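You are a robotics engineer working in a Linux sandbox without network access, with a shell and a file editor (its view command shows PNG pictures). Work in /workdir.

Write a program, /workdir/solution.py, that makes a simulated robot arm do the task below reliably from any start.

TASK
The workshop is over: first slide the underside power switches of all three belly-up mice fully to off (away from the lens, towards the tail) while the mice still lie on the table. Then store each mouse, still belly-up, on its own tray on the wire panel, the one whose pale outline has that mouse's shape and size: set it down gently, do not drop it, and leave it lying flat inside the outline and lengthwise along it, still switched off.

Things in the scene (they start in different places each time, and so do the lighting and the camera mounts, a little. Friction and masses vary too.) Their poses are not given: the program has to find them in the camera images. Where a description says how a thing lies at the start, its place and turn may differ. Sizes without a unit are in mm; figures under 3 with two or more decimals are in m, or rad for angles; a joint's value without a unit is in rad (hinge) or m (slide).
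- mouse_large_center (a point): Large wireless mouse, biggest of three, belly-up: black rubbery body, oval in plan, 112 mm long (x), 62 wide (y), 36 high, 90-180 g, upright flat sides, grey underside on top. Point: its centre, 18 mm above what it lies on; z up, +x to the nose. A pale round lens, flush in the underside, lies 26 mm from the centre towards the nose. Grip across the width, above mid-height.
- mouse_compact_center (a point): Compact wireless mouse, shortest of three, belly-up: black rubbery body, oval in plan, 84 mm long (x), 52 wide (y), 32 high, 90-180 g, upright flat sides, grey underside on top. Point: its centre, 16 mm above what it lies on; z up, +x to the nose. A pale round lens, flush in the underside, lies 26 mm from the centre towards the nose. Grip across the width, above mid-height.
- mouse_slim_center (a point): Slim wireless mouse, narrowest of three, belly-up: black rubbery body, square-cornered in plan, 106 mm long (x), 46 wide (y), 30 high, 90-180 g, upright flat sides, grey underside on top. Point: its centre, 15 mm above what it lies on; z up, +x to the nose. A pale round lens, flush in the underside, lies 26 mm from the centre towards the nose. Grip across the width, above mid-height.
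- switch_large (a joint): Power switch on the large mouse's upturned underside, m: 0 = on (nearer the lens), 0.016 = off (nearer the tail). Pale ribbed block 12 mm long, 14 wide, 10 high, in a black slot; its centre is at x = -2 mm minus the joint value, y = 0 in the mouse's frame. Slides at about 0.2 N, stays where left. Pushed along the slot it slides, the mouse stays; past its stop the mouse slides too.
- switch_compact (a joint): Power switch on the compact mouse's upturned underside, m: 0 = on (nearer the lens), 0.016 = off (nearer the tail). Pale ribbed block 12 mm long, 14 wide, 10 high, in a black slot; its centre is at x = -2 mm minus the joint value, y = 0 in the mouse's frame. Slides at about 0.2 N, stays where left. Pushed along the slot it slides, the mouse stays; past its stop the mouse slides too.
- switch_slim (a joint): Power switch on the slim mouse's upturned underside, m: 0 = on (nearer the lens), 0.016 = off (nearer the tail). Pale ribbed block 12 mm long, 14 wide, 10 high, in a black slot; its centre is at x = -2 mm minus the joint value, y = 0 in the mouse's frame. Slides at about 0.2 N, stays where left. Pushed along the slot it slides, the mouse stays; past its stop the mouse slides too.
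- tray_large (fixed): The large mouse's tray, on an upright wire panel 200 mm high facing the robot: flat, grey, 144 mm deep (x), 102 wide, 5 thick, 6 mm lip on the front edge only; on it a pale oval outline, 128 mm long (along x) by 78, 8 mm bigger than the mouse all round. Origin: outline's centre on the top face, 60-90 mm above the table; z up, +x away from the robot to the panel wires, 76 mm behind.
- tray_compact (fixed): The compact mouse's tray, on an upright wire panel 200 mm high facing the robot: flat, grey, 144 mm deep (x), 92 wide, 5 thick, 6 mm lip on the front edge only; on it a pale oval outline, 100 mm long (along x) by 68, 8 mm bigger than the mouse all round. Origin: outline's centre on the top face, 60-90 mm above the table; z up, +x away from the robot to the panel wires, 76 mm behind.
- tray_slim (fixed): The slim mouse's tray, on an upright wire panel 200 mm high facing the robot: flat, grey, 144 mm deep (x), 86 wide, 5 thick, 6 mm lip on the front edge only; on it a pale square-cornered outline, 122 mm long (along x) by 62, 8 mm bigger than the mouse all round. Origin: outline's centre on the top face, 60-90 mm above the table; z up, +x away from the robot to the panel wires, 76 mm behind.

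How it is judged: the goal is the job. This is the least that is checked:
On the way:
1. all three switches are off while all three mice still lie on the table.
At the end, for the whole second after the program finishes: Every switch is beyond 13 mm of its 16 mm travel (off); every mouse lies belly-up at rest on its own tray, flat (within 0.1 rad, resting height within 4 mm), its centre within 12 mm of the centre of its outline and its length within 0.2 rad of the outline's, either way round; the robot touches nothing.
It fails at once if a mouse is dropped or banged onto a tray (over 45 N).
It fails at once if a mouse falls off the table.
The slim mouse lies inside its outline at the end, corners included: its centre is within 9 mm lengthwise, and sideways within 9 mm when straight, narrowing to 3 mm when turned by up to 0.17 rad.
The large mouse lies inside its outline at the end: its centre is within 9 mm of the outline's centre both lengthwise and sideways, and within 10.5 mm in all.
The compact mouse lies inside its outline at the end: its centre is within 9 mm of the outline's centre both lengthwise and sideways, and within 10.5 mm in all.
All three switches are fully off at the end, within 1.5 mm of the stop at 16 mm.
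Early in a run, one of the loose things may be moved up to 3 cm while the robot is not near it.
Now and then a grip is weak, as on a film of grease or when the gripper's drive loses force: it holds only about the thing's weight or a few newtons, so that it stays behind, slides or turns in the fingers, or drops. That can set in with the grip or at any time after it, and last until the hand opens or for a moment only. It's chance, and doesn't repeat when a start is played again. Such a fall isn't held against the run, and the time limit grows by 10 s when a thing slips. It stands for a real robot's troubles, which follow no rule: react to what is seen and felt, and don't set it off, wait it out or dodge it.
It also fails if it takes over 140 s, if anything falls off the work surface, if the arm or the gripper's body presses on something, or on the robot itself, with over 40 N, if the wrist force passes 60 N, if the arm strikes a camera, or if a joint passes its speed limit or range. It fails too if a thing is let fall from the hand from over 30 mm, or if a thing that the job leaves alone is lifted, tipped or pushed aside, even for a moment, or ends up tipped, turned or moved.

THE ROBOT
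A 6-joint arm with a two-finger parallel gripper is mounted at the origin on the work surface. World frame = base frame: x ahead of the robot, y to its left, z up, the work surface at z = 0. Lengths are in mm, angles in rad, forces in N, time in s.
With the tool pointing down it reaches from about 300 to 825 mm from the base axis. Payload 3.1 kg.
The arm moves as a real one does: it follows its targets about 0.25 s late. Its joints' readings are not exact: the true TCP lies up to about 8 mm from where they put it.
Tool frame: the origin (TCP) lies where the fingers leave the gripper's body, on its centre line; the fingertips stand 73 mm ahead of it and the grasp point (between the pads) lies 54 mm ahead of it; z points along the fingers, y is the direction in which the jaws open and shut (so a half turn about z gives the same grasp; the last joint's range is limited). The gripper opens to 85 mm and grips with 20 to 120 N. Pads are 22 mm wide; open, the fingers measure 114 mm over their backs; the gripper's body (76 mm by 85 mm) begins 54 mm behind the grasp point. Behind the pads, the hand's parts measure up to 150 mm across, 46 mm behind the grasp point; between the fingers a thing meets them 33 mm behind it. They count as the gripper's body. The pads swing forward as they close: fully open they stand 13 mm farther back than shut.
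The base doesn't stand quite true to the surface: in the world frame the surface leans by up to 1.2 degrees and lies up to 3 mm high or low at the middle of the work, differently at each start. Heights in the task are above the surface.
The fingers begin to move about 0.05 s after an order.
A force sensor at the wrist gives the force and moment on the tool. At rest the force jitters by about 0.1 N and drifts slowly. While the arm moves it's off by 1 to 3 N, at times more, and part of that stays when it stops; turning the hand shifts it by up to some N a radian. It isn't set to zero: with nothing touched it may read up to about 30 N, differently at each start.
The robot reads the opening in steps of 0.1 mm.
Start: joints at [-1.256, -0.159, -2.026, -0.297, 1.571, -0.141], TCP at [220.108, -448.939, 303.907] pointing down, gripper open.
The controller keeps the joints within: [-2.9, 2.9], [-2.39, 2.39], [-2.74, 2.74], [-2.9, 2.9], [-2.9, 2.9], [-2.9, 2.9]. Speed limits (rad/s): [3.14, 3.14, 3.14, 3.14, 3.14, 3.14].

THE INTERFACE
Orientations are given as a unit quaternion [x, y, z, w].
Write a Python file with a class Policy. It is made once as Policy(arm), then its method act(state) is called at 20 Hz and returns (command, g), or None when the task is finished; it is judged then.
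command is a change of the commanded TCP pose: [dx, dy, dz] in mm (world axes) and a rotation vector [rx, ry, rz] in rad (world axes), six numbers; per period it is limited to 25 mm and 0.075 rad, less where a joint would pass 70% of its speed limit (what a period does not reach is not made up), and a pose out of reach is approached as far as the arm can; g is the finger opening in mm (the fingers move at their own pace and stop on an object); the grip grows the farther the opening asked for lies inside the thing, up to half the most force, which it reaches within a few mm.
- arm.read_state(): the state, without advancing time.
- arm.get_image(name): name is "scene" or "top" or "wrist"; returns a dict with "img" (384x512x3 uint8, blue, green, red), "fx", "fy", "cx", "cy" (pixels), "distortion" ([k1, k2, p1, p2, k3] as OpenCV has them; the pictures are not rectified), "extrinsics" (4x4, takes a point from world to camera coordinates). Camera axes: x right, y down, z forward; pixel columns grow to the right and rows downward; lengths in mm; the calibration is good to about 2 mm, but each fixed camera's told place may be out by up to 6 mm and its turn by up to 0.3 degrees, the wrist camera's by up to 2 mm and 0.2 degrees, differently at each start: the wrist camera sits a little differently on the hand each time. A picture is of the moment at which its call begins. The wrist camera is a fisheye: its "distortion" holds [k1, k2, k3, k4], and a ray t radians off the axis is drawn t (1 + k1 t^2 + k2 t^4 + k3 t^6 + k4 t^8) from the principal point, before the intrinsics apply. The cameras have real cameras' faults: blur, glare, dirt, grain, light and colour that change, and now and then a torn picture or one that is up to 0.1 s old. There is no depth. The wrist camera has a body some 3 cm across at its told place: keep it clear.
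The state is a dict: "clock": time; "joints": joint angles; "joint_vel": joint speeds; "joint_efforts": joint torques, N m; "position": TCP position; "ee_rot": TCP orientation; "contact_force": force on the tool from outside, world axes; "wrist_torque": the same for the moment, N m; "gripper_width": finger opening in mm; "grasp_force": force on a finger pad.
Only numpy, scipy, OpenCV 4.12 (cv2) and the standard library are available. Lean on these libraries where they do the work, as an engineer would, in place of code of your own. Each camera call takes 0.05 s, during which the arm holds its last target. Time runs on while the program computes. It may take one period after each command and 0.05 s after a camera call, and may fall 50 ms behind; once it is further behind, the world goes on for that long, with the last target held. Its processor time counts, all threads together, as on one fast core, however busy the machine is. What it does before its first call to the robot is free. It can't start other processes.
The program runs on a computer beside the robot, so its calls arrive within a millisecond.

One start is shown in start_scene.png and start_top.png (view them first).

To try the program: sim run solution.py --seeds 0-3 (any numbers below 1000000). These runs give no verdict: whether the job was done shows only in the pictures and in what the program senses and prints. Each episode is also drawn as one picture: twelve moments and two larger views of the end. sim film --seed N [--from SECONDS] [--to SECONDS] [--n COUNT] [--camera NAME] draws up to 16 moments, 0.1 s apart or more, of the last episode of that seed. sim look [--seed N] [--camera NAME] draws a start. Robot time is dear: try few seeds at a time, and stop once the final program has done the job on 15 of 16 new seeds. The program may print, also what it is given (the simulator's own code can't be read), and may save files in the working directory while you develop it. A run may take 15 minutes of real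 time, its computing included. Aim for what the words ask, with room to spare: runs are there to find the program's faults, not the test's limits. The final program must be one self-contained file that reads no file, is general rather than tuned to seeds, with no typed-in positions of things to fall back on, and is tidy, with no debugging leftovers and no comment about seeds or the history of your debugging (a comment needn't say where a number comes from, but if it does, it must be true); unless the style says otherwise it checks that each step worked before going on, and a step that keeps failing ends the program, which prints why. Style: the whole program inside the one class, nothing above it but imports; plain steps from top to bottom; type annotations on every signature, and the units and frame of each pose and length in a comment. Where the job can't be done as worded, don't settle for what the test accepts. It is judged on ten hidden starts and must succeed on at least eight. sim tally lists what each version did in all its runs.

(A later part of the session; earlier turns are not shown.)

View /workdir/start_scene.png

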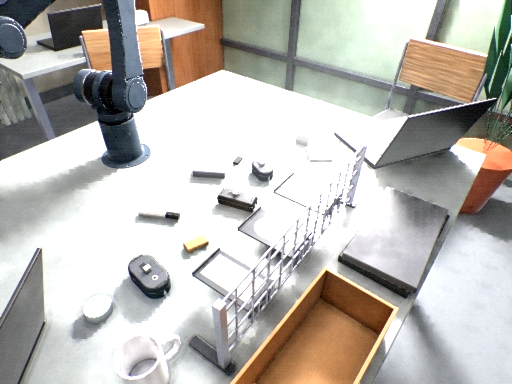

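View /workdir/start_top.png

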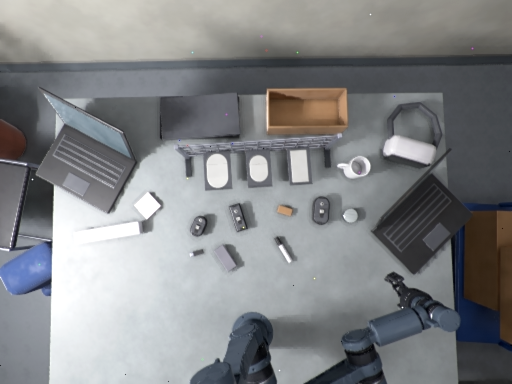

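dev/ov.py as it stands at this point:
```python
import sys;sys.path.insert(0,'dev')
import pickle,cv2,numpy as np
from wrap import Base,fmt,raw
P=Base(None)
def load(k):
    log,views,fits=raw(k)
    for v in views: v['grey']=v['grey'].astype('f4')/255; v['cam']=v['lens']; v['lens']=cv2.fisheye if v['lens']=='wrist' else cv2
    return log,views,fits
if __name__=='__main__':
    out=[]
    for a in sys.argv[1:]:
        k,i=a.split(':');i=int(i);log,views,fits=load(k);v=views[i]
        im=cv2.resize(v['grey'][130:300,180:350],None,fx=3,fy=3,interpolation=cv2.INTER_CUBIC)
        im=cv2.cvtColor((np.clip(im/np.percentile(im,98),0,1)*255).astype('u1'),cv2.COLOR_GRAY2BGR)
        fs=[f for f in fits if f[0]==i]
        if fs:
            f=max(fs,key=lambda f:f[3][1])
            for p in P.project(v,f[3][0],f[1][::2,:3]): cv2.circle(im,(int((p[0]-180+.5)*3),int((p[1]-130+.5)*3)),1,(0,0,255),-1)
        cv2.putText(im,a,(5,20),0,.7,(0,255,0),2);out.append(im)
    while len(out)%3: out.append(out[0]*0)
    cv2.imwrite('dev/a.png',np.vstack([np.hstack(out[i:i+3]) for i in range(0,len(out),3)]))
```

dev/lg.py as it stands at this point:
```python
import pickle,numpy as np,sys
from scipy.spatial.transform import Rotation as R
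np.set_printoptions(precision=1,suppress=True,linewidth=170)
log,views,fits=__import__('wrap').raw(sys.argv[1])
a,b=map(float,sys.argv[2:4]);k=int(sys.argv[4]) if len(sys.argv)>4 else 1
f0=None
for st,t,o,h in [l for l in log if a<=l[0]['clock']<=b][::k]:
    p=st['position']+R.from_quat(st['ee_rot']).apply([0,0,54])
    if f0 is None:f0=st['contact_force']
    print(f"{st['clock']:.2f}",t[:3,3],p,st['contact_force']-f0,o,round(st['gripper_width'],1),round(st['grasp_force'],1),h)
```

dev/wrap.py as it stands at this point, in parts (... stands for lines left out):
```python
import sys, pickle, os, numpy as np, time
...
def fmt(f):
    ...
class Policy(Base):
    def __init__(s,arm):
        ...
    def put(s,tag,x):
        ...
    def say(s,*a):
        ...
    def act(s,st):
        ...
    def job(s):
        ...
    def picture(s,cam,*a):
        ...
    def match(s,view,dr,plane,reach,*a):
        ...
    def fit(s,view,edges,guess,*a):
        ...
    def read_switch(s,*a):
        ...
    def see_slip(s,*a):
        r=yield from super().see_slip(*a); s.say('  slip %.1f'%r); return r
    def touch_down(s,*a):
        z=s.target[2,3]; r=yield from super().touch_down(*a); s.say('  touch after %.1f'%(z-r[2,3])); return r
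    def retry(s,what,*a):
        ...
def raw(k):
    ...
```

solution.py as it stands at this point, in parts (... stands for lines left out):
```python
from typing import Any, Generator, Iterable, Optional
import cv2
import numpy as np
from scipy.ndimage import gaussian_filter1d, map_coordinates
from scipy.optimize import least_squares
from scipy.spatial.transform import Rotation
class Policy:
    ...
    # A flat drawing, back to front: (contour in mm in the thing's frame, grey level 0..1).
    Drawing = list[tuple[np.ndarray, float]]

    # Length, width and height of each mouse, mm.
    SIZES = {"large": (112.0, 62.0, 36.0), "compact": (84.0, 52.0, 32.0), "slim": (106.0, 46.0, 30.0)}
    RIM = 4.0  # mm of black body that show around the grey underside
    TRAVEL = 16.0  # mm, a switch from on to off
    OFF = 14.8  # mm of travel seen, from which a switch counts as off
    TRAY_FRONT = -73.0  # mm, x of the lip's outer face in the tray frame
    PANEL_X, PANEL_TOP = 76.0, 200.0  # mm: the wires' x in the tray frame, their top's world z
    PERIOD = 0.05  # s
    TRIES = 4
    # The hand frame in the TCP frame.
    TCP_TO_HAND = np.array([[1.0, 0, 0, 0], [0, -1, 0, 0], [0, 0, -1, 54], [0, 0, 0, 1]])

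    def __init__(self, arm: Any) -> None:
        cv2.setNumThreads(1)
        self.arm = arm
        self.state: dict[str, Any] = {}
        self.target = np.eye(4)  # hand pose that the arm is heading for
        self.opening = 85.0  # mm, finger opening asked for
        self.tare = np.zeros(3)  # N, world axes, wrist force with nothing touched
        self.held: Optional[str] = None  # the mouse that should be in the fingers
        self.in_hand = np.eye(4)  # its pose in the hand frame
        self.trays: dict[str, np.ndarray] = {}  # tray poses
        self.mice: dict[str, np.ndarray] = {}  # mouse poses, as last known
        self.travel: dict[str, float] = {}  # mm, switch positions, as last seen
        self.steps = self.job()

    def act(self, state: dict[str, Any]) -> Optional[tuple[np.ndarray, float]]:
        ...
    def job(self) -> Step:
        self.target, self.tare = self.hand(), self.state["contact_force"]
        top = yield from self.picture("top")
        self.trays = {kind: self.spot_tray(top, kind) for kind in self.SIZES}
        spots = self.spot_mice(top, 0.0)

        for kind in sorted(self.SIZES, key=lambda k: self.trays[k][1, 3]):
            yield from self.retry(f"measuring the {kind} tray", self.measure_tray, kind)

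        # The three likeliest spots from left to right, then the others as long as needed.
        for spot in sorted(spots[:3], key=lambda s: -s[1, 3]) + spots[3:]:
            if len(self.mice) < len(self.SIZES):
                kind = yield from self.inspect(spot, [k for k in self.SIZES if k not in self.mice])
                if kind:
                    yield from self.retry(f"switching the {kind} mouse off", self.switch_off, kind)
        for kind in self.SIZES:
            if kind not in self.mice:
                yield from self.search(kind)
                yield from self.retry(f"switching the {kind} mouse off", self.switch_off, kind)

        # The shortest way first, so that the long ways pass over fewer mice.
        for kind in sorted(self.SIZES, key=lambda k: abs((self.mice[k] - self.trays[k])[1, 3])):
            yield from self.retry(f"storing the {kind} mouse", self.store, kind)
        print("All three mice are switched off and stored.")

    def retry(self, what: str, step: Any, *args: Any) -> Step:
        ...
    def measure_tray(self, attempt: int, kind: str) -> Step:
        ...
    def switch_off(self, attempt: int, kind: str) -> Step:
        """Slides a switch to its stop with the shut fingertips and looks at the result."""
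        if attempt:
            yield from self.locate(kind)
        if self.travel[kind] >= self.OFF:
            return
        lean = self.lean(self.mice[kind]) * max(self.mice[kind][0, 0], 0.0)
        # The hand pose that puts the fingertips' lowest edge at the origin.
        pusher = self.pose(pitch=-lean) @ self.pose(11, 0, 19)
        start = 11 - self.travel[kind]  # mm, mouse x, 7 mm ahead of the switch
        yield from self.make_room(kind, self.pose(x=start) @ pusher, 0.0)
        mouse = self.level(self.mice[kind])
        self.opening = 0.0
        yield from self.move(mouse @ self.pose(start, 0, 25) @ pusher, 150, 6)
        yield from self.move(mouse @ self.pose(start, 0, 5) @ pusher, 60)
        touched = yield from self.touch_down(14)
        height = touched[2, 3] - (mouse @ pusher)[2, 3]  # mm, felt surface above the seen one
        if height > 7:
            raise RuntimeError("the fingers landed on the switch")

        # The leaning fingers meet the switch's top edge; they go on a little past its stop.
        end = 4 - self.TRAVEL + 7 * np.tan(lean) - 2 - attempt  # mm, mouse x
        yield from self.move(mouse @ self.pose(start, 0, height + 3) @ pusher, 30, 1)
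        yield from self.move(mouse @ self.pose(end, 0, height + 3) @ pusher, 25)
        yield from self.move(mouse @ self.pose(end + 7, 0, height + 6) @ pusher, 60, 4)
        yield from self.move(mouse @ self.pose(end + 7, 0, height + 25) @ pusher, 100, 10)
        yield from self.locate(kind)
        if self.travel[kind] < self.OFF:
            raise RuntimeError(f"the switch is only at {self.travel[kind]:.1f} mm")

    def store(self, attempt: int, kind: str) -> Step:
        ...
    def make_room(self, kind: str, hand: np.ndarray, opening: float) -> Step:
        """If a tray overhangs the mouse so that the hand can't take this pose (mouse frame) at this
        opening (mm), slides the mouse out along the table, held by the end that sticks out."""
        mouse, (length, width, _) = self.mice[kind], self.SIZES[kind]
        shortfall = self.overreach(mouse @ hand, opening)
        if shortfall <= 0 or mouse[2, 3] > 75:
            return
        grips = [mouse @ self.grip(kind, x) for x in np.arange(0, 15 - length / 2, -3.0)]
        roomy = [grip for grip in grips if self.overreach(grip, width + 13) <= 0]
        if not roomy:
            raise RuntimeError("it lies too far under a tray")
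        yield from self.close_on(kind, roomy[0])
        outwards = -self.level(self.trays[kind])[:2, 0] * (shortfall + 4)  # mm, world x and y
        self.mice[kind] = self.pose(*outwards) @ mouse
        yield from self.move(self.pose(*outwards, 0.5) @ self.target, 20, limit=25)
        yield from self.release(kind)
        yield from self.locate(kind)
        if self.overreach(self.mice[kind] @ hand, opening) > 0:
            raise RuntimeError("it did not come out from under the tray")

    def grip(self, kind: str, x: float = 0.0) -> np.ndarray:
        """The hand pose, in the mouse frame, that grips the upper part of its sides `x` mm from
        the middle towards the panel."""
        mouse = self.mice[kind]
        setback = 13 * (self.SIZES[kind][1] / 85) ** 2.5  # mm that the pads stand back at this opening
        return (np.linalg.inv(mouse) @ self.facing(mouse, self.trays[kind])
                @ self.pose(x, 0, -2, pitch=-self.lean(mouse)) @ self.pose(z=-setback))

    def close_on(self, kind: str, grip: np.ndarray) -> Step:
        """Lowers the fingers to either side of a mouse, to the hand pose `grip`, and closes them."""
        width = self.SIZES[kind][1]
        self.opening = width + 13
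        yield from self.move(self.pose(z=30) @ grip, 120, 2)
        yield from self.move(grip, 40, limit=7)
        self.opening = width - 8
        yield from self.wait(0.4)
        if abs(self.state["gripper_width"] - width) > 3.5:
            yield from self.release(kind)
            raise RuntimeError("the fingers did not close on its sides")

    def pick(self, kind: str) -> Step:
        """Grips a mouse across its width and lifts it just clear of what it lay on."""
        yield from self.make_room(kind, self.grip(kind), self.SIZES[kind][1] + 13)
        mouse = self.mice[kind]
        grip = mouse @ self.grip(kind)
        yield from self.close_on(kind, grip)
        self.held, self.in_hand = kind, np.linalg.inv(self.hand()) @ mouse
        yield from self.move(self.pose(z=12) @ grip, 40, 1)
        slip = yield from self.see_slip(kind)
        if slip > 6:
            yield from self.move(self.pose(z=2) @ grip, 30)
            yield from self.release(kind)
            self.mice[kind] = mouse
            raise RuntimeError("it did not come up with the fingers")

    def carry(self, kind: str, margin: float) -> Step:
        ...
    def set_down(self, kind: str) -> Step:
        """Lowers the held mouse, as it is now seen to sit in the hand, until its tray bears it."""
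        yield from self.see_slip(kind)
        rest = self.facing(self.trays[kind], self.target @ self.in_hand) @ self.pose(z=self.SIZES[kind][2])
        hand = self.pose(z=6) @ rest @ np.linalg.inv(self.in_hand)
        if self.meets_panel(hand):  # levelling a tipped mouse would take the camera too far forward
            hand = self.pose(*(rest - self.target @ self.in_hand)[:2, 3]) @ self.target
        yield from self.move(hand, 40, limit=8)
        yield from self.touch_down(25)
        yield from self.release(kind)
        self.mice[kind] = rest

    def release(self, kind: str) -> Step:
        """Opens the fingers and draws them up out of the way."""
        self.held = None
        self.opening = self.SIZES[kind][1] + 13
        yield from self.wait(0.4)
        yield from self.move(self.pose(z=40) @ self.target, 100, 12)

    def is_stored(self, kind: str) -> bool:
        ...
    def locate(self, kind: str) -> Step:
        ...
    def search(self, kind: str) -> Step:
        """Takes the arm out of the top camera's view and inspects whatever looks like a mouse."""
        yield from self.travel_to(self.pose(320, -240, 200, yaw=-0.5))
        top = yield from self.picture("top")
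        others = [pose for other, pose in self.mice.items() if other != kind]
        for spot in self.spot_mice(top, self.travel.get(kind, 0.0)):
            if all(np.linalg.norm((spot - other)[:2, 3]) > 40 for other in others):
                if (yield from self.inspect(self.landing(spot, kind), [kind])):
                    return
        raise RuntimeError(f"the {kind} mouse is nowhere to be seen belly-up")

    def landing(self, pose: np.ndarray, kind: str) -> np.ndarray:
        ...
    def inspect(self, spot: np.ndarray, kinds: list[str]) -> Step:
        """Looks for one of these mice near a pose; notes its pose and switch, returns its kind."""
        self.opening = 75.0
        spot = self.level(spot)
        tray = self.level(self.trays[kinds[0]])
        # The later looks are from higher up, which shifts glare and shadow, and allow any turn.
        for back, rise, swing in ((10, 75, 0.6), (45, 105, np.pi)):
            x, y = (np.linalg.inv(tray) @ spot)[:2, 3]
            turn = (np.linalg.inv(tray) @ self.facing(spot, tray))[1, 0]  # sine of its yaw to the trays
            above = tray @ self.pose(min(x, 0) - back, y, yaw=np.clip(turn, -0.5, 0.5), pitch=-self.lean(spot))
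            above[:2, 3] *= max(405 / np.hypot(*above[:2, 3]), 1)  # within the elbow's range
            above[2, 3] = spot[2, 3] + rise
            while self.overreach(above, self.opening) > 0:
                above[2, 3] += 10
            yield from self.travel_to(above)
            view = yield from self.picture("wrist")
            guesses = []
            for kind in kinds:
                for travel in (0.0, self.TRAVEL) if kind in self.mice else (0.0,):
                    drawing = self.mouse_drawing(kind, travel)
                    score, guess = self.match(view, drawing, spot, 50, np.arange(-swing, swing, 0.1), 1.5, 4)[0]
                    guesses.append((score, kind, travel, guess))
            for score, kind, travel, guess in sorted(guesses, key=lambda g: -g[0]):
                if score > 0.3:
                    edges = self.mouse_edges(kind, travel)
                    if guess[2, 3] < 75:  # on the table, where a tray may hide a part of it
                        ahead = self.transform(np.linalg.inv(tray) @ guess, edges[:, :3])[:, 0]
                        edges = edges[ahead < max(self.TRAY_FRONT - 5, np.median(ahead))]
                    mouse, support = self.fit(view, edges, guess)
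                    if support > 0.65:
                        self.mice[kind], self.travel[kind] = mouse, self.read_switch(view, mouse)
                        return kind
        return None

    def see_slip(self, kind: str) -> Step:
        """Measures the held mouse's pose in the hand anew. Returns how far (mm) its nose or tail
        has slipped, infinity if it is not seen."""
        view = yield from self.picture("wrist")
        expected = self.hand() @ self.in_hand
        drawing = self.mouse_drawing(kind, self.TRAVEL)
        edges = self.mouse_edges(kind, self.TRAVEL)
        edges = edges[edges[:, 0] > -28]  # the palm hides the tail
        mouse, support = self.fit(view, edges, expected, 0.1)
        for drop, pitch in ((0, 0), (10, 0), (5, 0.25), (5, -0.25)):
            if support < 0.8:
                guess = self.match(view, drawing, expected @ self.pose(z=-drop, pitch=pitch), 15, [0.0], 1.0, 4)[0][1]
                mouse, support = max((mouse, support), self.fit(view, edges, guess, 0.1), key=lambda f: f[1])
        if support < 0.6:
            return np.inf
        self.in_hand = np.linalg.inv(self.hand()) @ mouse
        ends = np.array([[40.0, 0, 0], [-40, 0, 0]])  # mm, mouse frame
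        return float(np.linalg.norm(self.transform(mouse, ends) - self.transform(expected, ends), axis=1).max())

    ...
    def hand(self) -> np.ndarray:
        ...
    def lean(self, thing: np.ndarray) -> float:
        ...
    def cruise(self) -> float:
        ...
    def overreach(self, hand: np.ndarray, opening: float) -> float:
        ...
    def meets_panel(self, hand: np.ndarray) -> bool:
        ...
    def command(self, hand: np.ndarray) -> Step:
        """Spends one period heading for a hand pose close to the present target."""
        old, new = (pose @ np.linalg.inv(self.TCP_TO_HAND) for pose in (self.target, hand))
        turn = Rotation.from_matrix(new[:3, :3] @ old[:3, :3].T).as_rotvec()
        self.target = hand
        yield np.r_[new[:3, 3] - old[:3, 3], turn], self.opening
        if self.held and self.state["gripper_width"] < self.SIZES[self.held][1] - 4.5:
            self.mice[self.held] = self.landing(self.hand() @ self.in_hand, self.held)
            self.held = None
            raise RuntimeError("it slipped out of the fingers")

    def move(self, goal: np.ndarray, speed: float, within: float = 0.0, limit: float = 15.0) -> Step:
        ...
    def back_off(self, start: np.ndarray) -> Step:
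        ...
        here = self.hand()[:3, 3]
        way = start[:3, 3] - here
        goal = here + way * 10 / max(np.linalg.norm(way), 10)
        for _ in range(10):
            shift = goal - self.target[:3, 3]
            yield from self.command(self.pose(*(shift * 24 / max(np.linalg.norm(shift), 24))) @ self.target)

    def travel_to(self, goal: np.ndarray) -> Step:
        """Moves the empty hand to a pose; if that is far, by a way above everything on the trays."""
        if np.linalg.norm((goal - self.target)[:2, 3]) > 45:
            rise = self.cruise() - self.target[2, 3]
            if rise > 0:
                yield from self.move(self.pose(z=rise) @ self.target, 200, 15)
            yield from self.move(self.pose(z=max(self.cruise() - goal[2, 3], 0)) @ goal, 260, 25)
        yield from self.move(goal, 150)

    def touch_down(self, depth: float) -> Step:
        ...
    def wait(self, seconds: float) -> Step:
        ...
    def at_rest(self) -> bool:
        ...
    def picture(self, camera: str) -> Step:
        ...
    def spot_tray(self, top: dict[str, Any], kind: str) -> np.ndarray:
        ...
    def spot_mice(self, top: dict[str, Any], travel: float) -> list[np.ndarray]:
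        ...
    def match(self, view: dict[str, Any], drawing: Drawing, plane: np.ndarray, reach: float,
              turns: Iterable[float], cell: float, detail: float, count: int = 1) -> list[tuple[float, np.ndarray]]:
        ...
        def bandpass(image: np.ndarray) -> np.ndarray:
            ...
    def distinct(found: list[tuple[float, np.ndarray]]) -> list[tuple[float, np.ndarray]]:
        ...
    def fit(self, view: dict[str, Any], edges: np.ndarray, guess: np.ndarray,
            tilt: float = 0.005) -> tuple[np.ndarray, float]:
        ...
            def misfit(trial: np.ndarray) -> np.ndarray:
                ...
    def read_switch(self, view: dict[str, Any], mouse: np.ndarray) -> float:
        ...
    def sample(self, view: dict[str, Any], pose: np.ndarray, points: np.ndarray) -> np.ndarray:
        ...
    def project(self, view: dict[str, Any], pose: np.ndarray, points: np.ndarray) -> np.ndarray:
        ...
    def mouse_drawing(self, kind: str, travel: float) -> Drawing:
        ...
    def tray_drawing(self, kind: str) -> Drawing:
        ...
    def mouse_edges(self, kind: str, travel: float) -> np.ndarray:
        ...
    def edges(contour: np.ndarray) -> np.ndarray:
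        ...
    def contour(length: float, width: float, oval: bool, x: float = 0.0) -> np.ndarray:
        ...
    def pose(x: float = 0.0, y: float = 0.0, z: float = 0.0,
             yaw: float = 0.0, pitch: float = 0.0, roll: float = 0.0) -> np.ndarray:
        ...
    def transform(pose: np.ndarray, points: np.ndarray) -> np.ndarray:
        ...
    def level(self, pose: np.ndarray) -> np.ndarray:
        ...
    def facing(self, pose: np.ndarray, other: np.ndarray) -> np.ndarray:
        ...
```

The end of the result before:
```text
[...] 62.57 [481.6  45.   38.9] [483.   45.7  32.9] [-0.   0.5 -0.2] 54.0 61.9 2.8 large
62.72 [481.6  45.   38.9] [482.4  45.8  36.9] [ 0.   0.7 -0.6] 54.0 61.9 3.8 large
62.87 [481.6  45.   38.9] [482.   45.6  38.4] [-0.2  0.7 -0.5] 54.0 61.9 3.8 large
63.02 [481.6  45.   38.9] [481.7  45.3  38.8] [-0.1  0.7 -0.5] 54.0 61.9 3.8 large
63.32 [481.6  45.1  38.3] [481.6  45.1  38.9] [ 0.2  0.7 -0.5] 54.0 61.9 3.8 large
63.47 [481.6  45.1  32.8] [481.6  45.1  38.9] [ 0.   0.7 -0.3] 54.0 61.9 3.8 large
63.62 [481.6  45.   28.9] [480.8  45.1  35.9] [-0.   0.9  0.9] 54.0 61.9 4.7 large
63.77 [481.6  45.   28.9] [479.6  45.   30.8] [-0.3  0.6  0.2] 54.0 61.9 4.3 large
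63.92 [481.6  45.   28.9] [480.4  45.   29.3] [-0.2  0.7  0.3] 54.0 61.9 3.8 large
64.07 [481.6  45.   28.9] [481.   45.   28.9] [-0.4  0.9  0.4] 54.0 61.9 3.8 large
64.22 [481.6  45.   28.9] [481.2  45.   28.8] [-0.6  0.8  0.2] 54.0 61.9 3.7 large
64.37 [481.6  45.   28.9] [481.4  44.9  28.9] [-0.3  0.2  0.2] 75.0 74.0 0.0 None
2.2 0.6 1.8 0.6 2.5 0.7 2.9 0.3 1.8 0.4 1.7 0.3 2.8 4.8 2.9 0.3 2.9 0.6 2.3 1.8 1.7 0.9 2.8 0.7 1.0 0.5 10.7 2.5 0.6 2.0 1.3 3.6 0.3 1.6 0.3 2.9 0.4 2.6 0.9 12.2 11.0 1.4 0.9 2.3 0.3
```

```bash
cd /workdir; cat > dev/cl.py <<'E'
import sys;sys.path.insert(0,'dev')
from ov import *
out=[]
for k in sys.argv[1:]:
    log,views,fits=load(k);seen=[]
    for f in fits:
        m=f[3][0]
        if m[2,3]<42 and f[4]==() and f[3][1]>.7 and all(np.linalg.norm((m-s)[:2,3])>50 for s in seen):
            seen.append(m);w=2*(f[1][:,1].max()+4)
            U,W=np.meshgrid(np.arange(90,-110,-1.),np.arange(100,-100,-1.),indexing='ij')
            im=P.sample(views[f[0]],m,np.stack([U,W,U*0-22],-1));im=cv2.cvtColor((np.clip(im/np.percentile(im,97),0,1)*255).astype('u1'),cv2.COLOR_GRAY2BGR)
            for s in(1,-1): cv2.rectangle(im,(int(100+s*(w/2+6.5)),90-16),(int(100+s*(w/2+21)),90+8),(0,0,255))
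            cv2.putText(im,f'{k} r{np.hypot(*m[:2,3]):.0f}',(2,12),0,.45,(0,255,0));out.append(im)
while len(out)%7: out.append(out[0]*0)
cv2.imwrite('dev/a.png',np.vstack([np.hstack(out[i:i+7]) for i in range(0,len(out),7)]))
E
python3 dev/cl.py 0 1 2 4 5 6 7 8 9 10
```

View /workdir/dev/a.png

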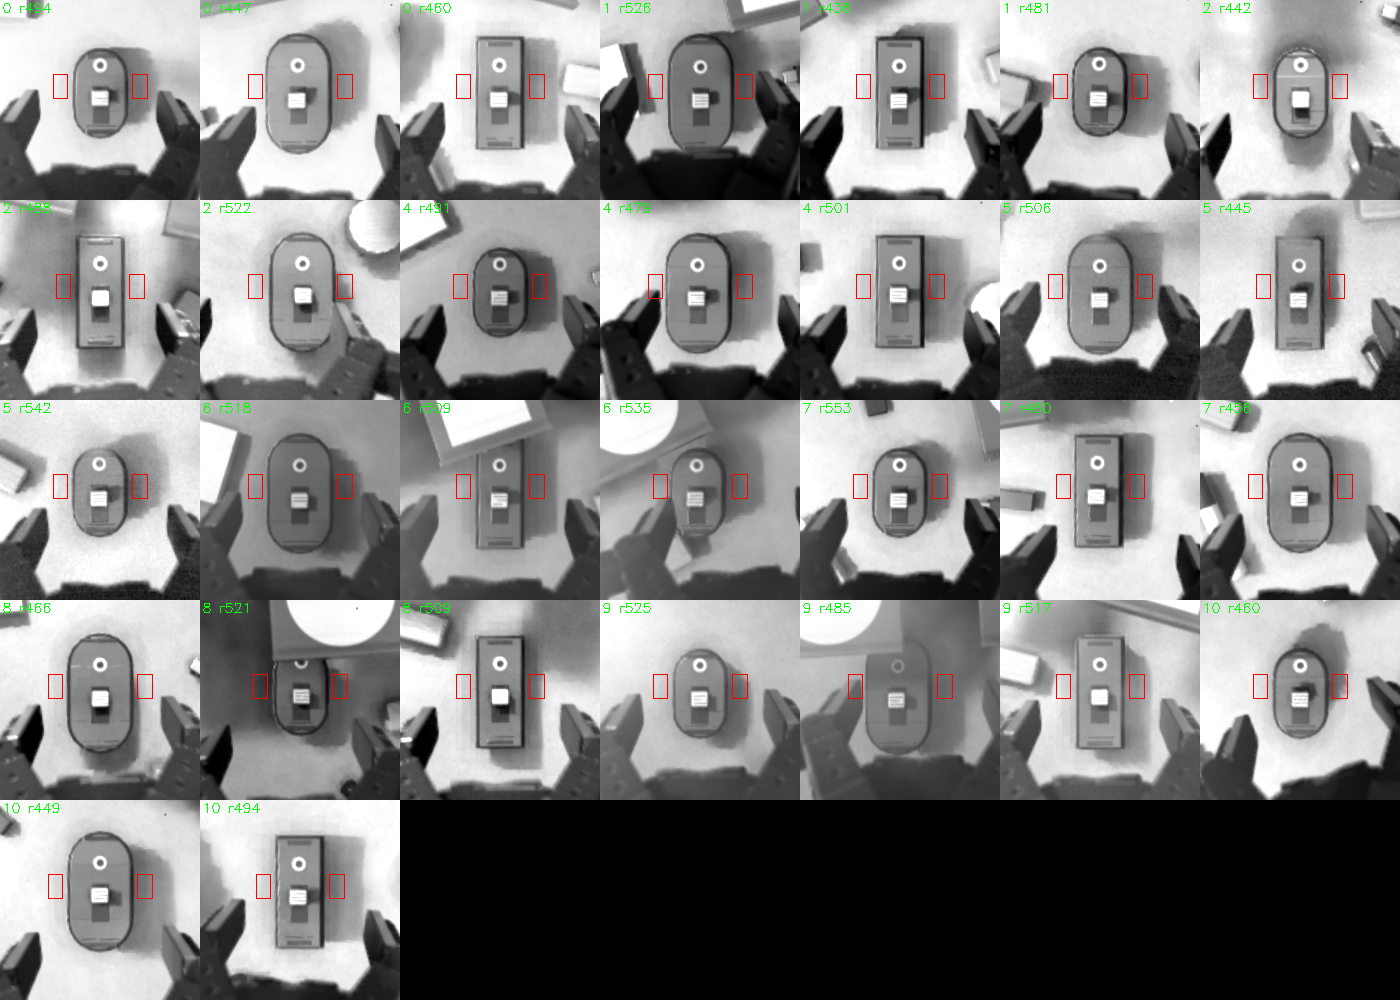

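```bash
cd /workdir; python3 - <<'E'
exec(open('dev/ed.py').read())
rep("OFF = 14.8 ","OFF = 15.0 ")
rep("- 2 - attempt","- 2.5 - attempt")
s=s.replace("width + 13","width + self.GAP").replace("self.SIZES[kind][1] + 13","self.SIZES[kind][1] + self.GAP")
rep("    PERIOD = 0.05","    GAP = 12.0  # mm that the fingers open beyond a mouse's width\n    PERIOD = 0.05")
rep("""        self.steps = self.job()""","""        self.grip_rise = dict.fromkeys(self.SIZES, 0.0)  # mm, to pass over things beside a mouse
        self.failures = 0
        self.steps = self.job()""")
rep("""        spots = self.spot_mice(top, 0.0)

""","""        spots = self.spot_mice(top, 0.0)
        yield from self.stand_aside()

""")
rep("""        for kind in sorted(self.SIZES, key=lambda k: abs((self.mice[k] - self.trays[k])[1, 3])):
            yield from self.retry(f"storing the {kind} mouse", self.store, kind)
""","""        order = sorted(self.SIZES, key=lambda k: abs((self.mice[k] - self.trays[k])[1, 3]))
        for kind in order:
            yield from self.retry(f"storing the {kind} mouse", self.store, kind)
        if self.falls:  # a falling mouse may have knocked a stored one
            for kind in reversed(order[:-1]):
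                yield from self.retry(f"checking the {kind} mouse", self.store, kind)
""")
rep("self.failures = 0","self.falls = 0")
rep("""            self.held = None
            raise RuntimeError("it slipped""","""            self.held = None
            self.falls += 1
            raise RuntimeError("it slipped""")
rep("yield from self.travel_to(self.pose(320, -240, 200, yaw=-0.5))","yield from self.stand_aside()")
rep("    def touch_down(",'''    def stand_aside(self) -> Step:
        """Takes the empty hand near the base, where it hides little from the top camera."""
        yield from self.travel_to(self.pose(320, -240, 210, yaw=-0.5), 60)

    def touch_down(''')
rep('''    def travel_to(self, goal: np.ndarray) -> Step:
        """Moves the empty hand to a pose; if that is far, by a way above everything on the trays."""''','''    def travel_to(self, goal: np.ndarray, within: float = 0.0) -> Step:
        """Moves the empty hand to `within` mm of a pose; if that is far, by a way above
        everything on the trays."""''')
rep("""@ goal, 260, 25)
        yield from self.move(goal, 150)""","""@ goal, 260, 25 + within)
        yield from self.move(goal, 150, within)""")
rep("self.pose(x, 0, -2, pitch=","self.pose(x, 0, self.grip_rise[kind] - 2, pitch=")
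rep("""        yield from self.move(grip, 40, limit=7)
""","""        try:
            yield from self.move(grip, 40, limit=7)
        except RuntimeError:
            self.grip_rise[kind] = min(self.grip_rise[kind] + 6, 12)
            raise
""")
rep("        if slip > 6:\n","        if slip > 6 or self.state[\"grasp_force\"] < 25:\n")
rep('"it did not come up with the fingers"','"the grip did not hold"')
rep("edges = edges[edges[:, 0] > -28]  #","edges = edges[self.transform(self.in_hand, edges[:, :3])[:, 0] > -26]  #")
rep("yield from self.move(hand, 40, limit=8)","yield from self.move(hand, 30, limit=8)")
rep("""        # The later looks are from higher up, which shifts glare and shadow, and allow any turn.
        for back, rise, swing in ((10, 75, 0.6), (45, 105, np.pi)):""","""        # The second look is from farther back and higher (mm), which shifts glare and shadow and
        # sees under a tray's edge, and allows for any turn and some tilt (rad).
        for back, rise, swing, tilt in ((10, 75, 0.6, 0.005), (45, 105, np.pi, 0.05)):""")
rep("mouse, support = self.fit(view, edges, guess)\n","mouse, support = self.fit(view, edges, guess, tilt)\n")
save()
E
cat > dev/drop.py <<'E'
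ns0={'__name__':'w'}; exec(open('/workdir/dev/wrap.py').read(),ns0); W=ns0['Policy']
import numpy as np
class Policy(W):
    """Lets each of the first two mice go once, at a different point of the carry."""
    def __init__(s,arm):
        super().__init__(arm); s.done=[]; s.n=0; s.rng=np.random.default_rng()
        s.when={k:s.rng.uniform(.25,1.0) for k in s.SIZES}
    def act(s,st):
        c=super().act(st)
        if c is None: return c
        if s.held and s.held not in s.done and len(s.done)<2:
            m=s.hand()@s.in_hand; a=s.mice[s.held][:2,3]; b=s.trays[s.held][:2,3]
            if 1-np.linalg.norm(m[:2,3]-b)/np.linalg.norm(a-b)>s.when[s.held]*.95:
                s.done.append(s.held); s.n=2
                print('%.1f forced drop'%st['clock'],s.held,(np.linalg.inv(s.trays[s.held])@m)[:3,3].round(),m[:3,3].round())
        if s.n:
            s.n-=1; return c[0],s.SIZES[s.done[-1]][1]+1.5
        return c
E
for k in l c s; do :; done; time sim run dev/drop.py --seeds 10-13
```

```text
seed 10: ran (58.78 s, 3.83 s of it while the program computed)
  peaks (forces smoothed over 0.04 s; joint_speed as a share of its limit): {'wrist_N': 21.17, 'joint_speed': 0.54}
  printed:
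    record 11
    46.5 forced drop compact [-138.   25.   43.] [ 512. -139.  125.]
    46.8 s, storing the compact mouse: it slipped out of the fingers
    50.4 s, storing the compact mouse: the hand ran into something
    53.9 s, storing the compact mouse: the hand ran into something
    57.5 s, storing the compact mouse: the hand ran into something
    Giving up: storing the compact mouse failed 4 times
seed 11: ran (130.12 s, 4.17 s of it while the program computed)
  peaks (forces smoothed over 0.04 s; joint_speed as a share of its limit): {'wrist_N': 11.55, 'joint_speed': 0.51}
  printed:
    record 12
    52.2 forced drop slim [-42.  -3.  52.] [547. -42. 112.]
    64.4 s, storing the slim mouse: it does not lie well inside its outline
    85.3 forced drop large [-43.  -2.  56.] [ 536. -195.  115.]
    97.4 s, storing the large mouse: it does not lie well inside its outline
    All three mice are switched off and stored.
    t=129 s:(-0.5,0.2,29.8|-0.007,-0.002,-0.004) sw 15.9 c:(-0.1,1.5,32.2|-0.002,-0.002,0.002) sw 15.8 l:(-0.0,-0.2,35.5|-0.003,0.001,0.002) sw 16.0
seed 12: ran (99.8 s, 4.6 s of it while the program computed)
  peaks (forces smoothed over 0.04 s; joint_speed as a share of its limit): {'wrist_N': 9.29, 'joint_speed': 0.31}
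  printed:
    record 14
    48.9 forced drop large [-105.    6.   58.] [501. 262. 138.]
    70.9 forced drop slim [-42.   1.  52.] [556. 100. 125.]
    All three mice are switched off and stored.
    t=98 l:(-3.8,1.4,35.5|0.008,-0.000,-0.002) sw 16.0 s:(-2.9,1.8,30.1|0.009,-0.008,0.004) sw 16.1 c:(-0.1,0.5,31.4|0.003,-0.001,-0.000) sw 16.1
seed 13: ran (84.97 s, 3.32 s of it while the program computed)
  peaks (forces smoothed over 0.04 s; joint_speed as a share of its limit): {'wrist_N': 11.86, 'joint_speed': 0.51}
  printed:
    record 13
    46.9 s, storing the large mouse: the grip did not hold
    54.7 forced drop large [-110.    2.   61.] [507. 177. 139.]
    77.3 forced drop compact [-134.  -44.   46.] [476. -22. 114.]
    77.6 s, storing the compact mouse: it slipped out of the fingers
    79.8 s, storing the compact mouse: it lies too far under a tray
    82.8 s, storing the compact mouse: it lies too far under a tray
    83.5 s, storing the compact mouse: it lies too far under a tray
    Giving up: storing the compact mouse failed 4 times
seed 10 drawn, picture: /workdir/pics/film_26_10.png
seed 11 drawn, picture: /workdir/pics/film_26_11.png
seed 12 drawn, picture: /workdir/pics/film_26_12.png
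seed 13 drawn, picture: /workdir/pics/film_26_13.png
4 run

real	5m28.194s
user	0m0.035s
sys	0m0.039s
```

```bash
cd /workdir; for k in 11 12 13; do echo == $k; awk '$1>44' dev/runs/$k.txt; done; python3 dev/lg.py 11 48.3 50.5 2; python3 dev/lg.py 12 52 56 3; sim film --seed 13 --from 77 --to 81 --n 8 --camera wrist
```

View /workdir/pics/film_26_10.png

View /workdir/pics/film_26_13.png

```text
== 11
44.8   fit v11 [] (478.4,-26.0,44.0|-0.400,0.031,0.002) sup 0.96 inhand (1.1,0.1,6.2|0.001,0.315,0.002)
44.8   slip 2.3
47.7   fit v12 [0.44, 0.52] (534.5,-168.3,29.8|-0.643,0.003,0.000) sup 0.96  
47.7   switch 9.8
51.6   fit v13 [0.46, 0.63] (534.8,-168.2,30.3|-0.646,0.003,0.000) sup 0.96  
51.6   switch 9.7
55.0   fit v14 [0.44, 0.61] (534.8,-168.2,30.2|-0.647,0.002,0.000) sup 0.96  
55.0   switch 9.7
== 12
45.8   fit v14 [0.5, 0.66] (440.9,-39.3,23.5|-0.458,-0.004,0.001) sup 0.88  
45.8   switch 16.3
49.6   fit v15 [] (440.8,-40.8,37.0|-0.458,-0.007,0.002) sup 0.97 inhand (1.6,-1.6,6.3|-0.000,0.243,0.001)
49.6   slip 2.8
52.9   fit v16 [] (587.4,-42.6,90.1|-0.033,-0.024,-0.003) sup 0.98 inhand (-4.1,-1.5,-13.1|0.043,0.219,0.011)
52.9   slip 21.2
55.1   touch after 4.4
57.1   fit v17 [0.42, 0.57] (589.1,-40.9,89.6|-0.069,-0.003,0.001) sup 0.96  
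57.1   switch 14.5
57.8   fit v18 [0.4, 0.55] (589.1,-40.9,89.9|-0.067,-0.002,0.000) sup 0.94  
57.8   switch 14.5
60.8   touch after 5.7
64.4   fit v19 [0.43, 0.63] (584.1,-39.9,89.3|-0.075,-0.005,0.002) sup 0.97  
64.4   switch 15.9
65.5   fit v20 [0.44, 0.64] (584.0,-40.0,89.5|-0.076,-0.001,0.001) sup 0.99  
65.5   switch 16.2
69.3   fit v21 [] (583.5,-41.6,100.9|-0.075,-0.037,-0.004) sup 0.96 inhand (0.7,-1.5,4.7|0.001,0.263,-0.003)
69.3   slip 2.4
70.4   fit v22 [] (589.0,-41.5,115.3|-0.075,-0.002,0.003) sup 0.94 inhand (0.8,-1.6,4.8|0.000,0.263,-0.002)
70.4   slip 0.2
72.8   touch after 3.8
74.8   fit v23 [0.46, 0.61] (588.1,-41.5,89.6|-0.081,-0.002,-0.001) sup 0.98  
74.8   switch 15.9
74.8 storing the large mouse
77.4   fit v24 [0.43, 0.71] (423.0,157.3,28.7|-0.117,-0.002,0.001) sup 0.93  
77.4   switch 16.1
81.5   fit v25 [] (423.3,155.1,41.1|-0.116,-0.003,0.001) sup 0.97 inhand (1.0,-1.6,8.4|0.002,0.254,0.001)
81.5   slip 2.2
86.0   fit v26 [] (577.0,-195.9,97.3|-0.069,0.034,0.002) sup 0.97 inhand (-5.0,-1.6,-8.6|0.004,0.288,0.003)
86.0   slip 19.4
88.4   touch after 5.5
90.2   fit v27 [0.32, 0.51] (578.8,-195.5,94.3|-0.071,0.004,-0.000) sup 0.96  
90.2   switch 13.8
91.0   fit v28 [0.32, 0.53] (578.9,-195.6,94.9|-0.070,0.002,0.001) sup 0.93  
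91.0   switch 13.9
93.9   touch after 5.7
97.4   fit v29 [0.37, 0.6] (573.9,-196.5,94.4|-0.056,0.003,-0.000) sup 0.96  
97.4   switch 15.6
98.3   fit v30 [0.35, 0.58] (574.0,-196.6,94.9|-0.057,-0.003,0.001) sup 0.94  
98.3   switch 15.5
102.1   fit v31 [] (573.4,-197.9,105.7|-0.059,-0.001,0.002) sup 0.95 inhand (0.8,-1.5,7.5|-0.002,0.300,0.000)
102.1   slip 1.9
103.0   fit v32 [] (579.3,-196.0,120.9|-0.071,-0.004,0.001) sup 0.96 inhand (0.8,-1.6,7.6|-0.004,0.297,0.001)
103.0   slip 0.3
105.6   touch after 5.2
107.7   fit v33 [0.29, 0.52] (578.7,-196.0,94.7|-0.073,0.000,0.001) sup 0.94  
107.7   switch 16.0
107.7 storing the compact mouse
109.7   fit v34 [0.45, 0.74] (479.3,-266.9,27.3|-0.093,0.001,0.000) sup 0.97  
109.7   switch 16.2
115.3   fit v35 [0.5, 0.75] (476.2,-266.3,28.9|-0.089,-0.001,0.001) sup 0.91  
115.3   switch 16.3
119.0   fit v36 [] (476.2,-268.0,40.4|-0.091,0.013,0.002) sup 0.99 inhand (0.4,-1.6,5.2|-0.003,0.314,0.001)
119.0   slip 2.0
124.2   fit v37 [] (598.9,111.0,118.3|-0.064,-0.015,0.001) sup 0.97 inhand (0.6,-1.6,5.4|-0.001,0.299,0.003)
124.2   slip 0.9
126.6   touch after 5.4
128.6   fit v38 [0.33, 0.61] (598.8,113.8,98.2|-0.065,-0.001,0.001) sup 0.90  
128.6   switch 15.8
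== 13
44.8   fit v11 [] (463.2,-11.3,37.5|0.475,0.002,-0.004) sup 0.98 inhand (-1.4,-2.0,-3.0|0.002,0.269,-0.002)
44.8   slip 10.9
48.1   fit v12 [0.51, 0.75] (463.2,-10.1,36.6|0.475,-0.001,-0.001) sup 0.97  
48.1   switch 15.8
52.1   fit v13 [] (464.0,-12.1,48.4|0.468,0.005,-0.002) sup 0.97 inhand (0.3,-2.1,7.8|-0.007,0.275,-0.003)
52.1   slip 2.6
55.8   fit v14 [] (620.9,170.5,137.3|-0.039,-0.015,0.001) sup 0.51 inhand (4.3,-3.1,4.7|-0.015,0.261,-0.005)
55.8   fit v14 [0.19] (610.0,174.8,134.4|-0.107,0.090,0.001) sup 0.36 inhand (-7.2,1.0,4.9|-0.089,0.365,-0.025)
55.8   fit v14 [0.32] (600.2,173.9,123.7|-0.108,-0.026,-0.002) sup 0.90 inhand (-19.5,-0.2,-2.7|-0.086,0.249,-0.027)
55.8   slip 23.5
57.9   touch after 1.7
59.9   fit v15 [0.3, 0.51] (617.7,169.7,114.3|-0.025,0.003,0.001) sup 0.98  
59.9   switch 13.6
60.9   fit v16 [0.32, 0.52] (617.7,169.7,113.9|-0.028,0.003,0.000) sup 0.96  
60.9   switch 13.7
64.0   touch after 7.8
68.0   fit v17 [0.41, 0.61] (613.4,170.1,113.7|-0.039,0.009,-0.000) sup 0.96  
68.0   switch 15.8
68.0 storing the compact mouse
71.4   fit v18 [0.53, 0.84] (438.3,-259.4,32.3|0.249,-0.000,0.000) sup 0.98  
71.4   switch 15.8
75.1   fit v19 [] (438.5,-261.5,43.5|0.246,0.005,0.002) sup 0.99 inhand (-0.2,-2.1,5.2|-0.004,0.305,0.001)
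75.1   slip 2.5
79.8   fit v21 [0.25, 0.24, 0.55, 0.53] (484.1,49.4,32.9|1.248,0.003,-0.000) sup 0.96  
79.8   switch 10.3
82.8   fit v22 [0.5, 0.59] (485.1,49.5,33.1|1.250,-0.001,-0.000) sup 0.96  
82.8   switch 10.2
83.5   fit v23 [0.51, 0.61] (485.1,49.6,33.0|1.246,-0.001,-0.000) sup 0.92  
83.5   switch 10.2
48.32 [ 515.3 -162.6   87.7] [ 507.6 -163.8  100.9] [0. 0. 0.] 64.0 64.0 0.0 None
48.42 [ 518.9 -162.8   78.4] [ 508.  -163.4   93.5] [-1.5  1.  -1. ] 64.0 64.0 0.0 None
48.52 [ 522.4 -163.1   69.4] [ 510.7 -163.7   86.3] [-0.5  0.5  1.2] 64.0 64.0 0.0 None
48.62 [ 525.4 -163.3   61.6] [ 513.8 -164.    78. ] [-0.5  0.6  0.9] 64.0 64.0 0.0 None
48.72 [ 527.4 -163.5   56.2] [ 516.9 -164.2   69.7] [-0.8 -0.4 -1.2] 64.0 64.0 0.0 None
48.82 [ 528.2 -163.6   54.2] [ 519.6 -164.4   62.4] [-0.   0.4  0.3] 64.0 64.0 0.0 None
48.92 [ 528.2 -163.6   54.2] [ 521.7 -164.3   56.9] [-0.7  0.5  0.4] 64.0 64.0 0.0 None
49.02 [ 528.2 -163.6   54.2] [ 523.4 -163.1   53.7] [ 0.1  1.  -0.3] 64.0 64.0 0.0 None
49.12 [ 528.2 -163.6   54.2] [ 524.7 -163.5   52.9] [-0.7  0.9  0.2] 64.0 64.0 0.0 None
49.22 [ 528.2 -163.6   54.2] [ 526.1 -163.7   53.3] [-0.9  0.5 -0. ] 64.0 64.0 0.0 None
49.32 [ 528.2 -163.6   53.9] [ 527.  -163.6   53.5] [-0.8  0.4  0.2] 64.0 64.0 0.0 None
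49.42 [ 528.2 -163.6   51.4] [ 527.5 -163.5   53.7] [-0.8  0.7  0.2] 64.0 64.0 0.0 None
49.52 [ 528.2 -163.6   47.2] [ 527.9 -163.5   53. ] [-0.8  0.7  0.7] 64.0 64.0 0.0 None
49.62 [ 528.2 -163.6   42. ] [ 528.  -163.5   50.9] [-0.2  0.6  0.5] 64.0 64.0 0.0 None
49.72 [ 528.2 -163.6   36.4] [ 528.1 -163.5   47.4] [-0.4  0.9  0.3] 64.0 64.0 0.0 None
49.82 [ 528.2 -163.6   31.2] [ 528.1 -163.5   42.9] [-0.5  0.4  0.4] 64.0 64.0 0.0 None
49.92 [ 528.2 -163.6   27. ] [ 528.9 -164.5   40.1] [-5.1  5.5 14.2] 64.0 64.0 7.0 None
50.02 [ 528.4 -163.8   50.1] [ 531.5 -162.6   39.5] [-5.   1.8 18.1] 64.0 64.1 8.0 None
50.12 [ 528.4 -163.8   50.1] [ 530.9 -162.2   40.4] [-0.8 -0.3 -0.3] 64.0 64.0 0.0 None
50.22 [ 528.4 -163.8   50.1] [ 531.7 -161.    44.2] [-0.6  1.2  0.5] 64.0 64.0 0.0 None
50.32 [ 528.4 -163.8   50.1] [ 531.  -160.2   46.7] [-0.6  0.7  0.3] 64.0 64.0 0.0 None
50.42 [ 528.4 -163.8   50.1] [ 530.3 -160.3   48.3] [-0.9  0.9  0. ] 64.0 64.0 0.0 None
52.04 [565.1 -38.3 103.3] [517.8 -38.2 105.2] [0. 0. 0.] 38.0 44.8 61.4 slim
52.19 [584.4 -39.8 103.3] [546.7 -40.5 105.1] [ 1.7 -0.3 -0.8] 38.0 44.8 61.5 slim
52.34 [588.6 -40.1 103.3] [570.  -42.3 105.5] [ 1.8 -0.5  2.4] 38.0 47.5 0.1 slim
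52.49 [588.6 -40.1 103.3] [581.9 -42.8 104.9] [-0.4 -0.8  1.6] 38.0 42.4 60.4 slim
52.64 [588.6 -40.1 103.3] [586.4 -42.  104.3] [-0.2 -0.3  3.3] 38.0 42.4 60.3 slim
52.79 [588.6 -40.1 103.3] [587.9 -41.4 104. ] [-0.8 -1.2  4.4] 38.0 42.4 60.5 slim
52.94 [588.6 -40.1 103.3] [588.3 -41.1 103.8] [-1.  -1.1  4.6] 38.0 42.4 60.6 slim
53.24 [589.6 -40.5 108.6] [588.5 -40.7 103.4] [-3.1 -2.1  6.9] 38.0 42.4 61.0 slim
53.39 [589.8 -40.4 109.5] [589.3 -39.7 103.4] [ 1.5 -2.   5.2] 38.0 42.4 60.8 slim
53.54 [589.8 -40.4 109.5] [589.2 -38.7 104.7] [ 1.7 -0.4  2.2] 38.0 42.4 60.5 slim
53.69 [589.8 -40.4 109.5] [589.2 -38.8 106.3] [ 1.5 -0.   1.7] 38.0 42.4 60.6 slim
53.84 [589.8 -40.4 109.5] [589.3 -39.1 107.4] [1.1 0.  0.8] 38.0 42.3 60.6 slim
53.99 [589.8 -40.4 109.5] [589.6 -39.3 108.1] [ 1.2 -0.3  0.5] 38.0 42.3 60.7 slim
54.14 [589.8 -40.4 109.5] [589.8 -39.4 108.7] [ 1.1 -0.4  0.5] 38.0 42.3 60.7 slim
54.29 [589.8 -40.4 108.3] [589.9 -39.4 108.9] [ 0.9 -0.3  0.4] 38.0 42.3 60.7 slim
54.44 [589.8 -40.4 107.1] [589.9 -39.4 108.9] [ 1.1 -0.2  0.3] 38.0 42.3 60.7 slim
54.59 [589.8 -40.4 105.9] [590.1 -39.5 109.1] [ 0.8 -0.4  0.2] 38.0 42.3 60.7 slim
54.74 [589.8 -40.4 104.7] [590.6 -39.6 108.5] [ 1.  -0.9  0.6] 38.0 42.3 60.7 slim
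54.89 [589.8 -40.4 103.5] [590.8 -39.6 106.8] [ 0.5 -0.6  1.7] 38.0 42.3 61.0 slim
55.04 [589.8 -40.4 102.3] [591.1 -39.6 105.5] [-0.4 -0.   3.6] 38.0 42.3 61.6 slim
55.19 [589.8 -40.4 105.1] [591.2 -39.7 104.4] [-1.4  0.4  4.8] 58.0 42.3 62.1 None
55.34 [589.8 -40.4 105.1] [591.1 -39.7 104.2] [ 0.7 -0.1  2. ] 58.0 57.9 0.0 None
55.49 [589.8 -40.4 105.1] [590.9 -39.6 103.9] [ 0.6 -0.1  1.9] 58.0 58.1 0.0 None
55.64 [589.8 -40.4 110.2] [590.4 -39.5 103.2] [ 1.5 -0.4  1.9] 58.0 58.1 0.0 None
55.79 [589.8 -40.4 128.4] [589.7 -39.4 106.7] [1.5 0.9 2.1] 58.0 58.1 0.0 None
55.94 [589.8 -40.4 143.8] [587.9 -39.  117.1] [ 0.7 -0.5  0.7] 58.0 58.1 0.0 None
picture: /workdir/pics/part_4_13.png
```

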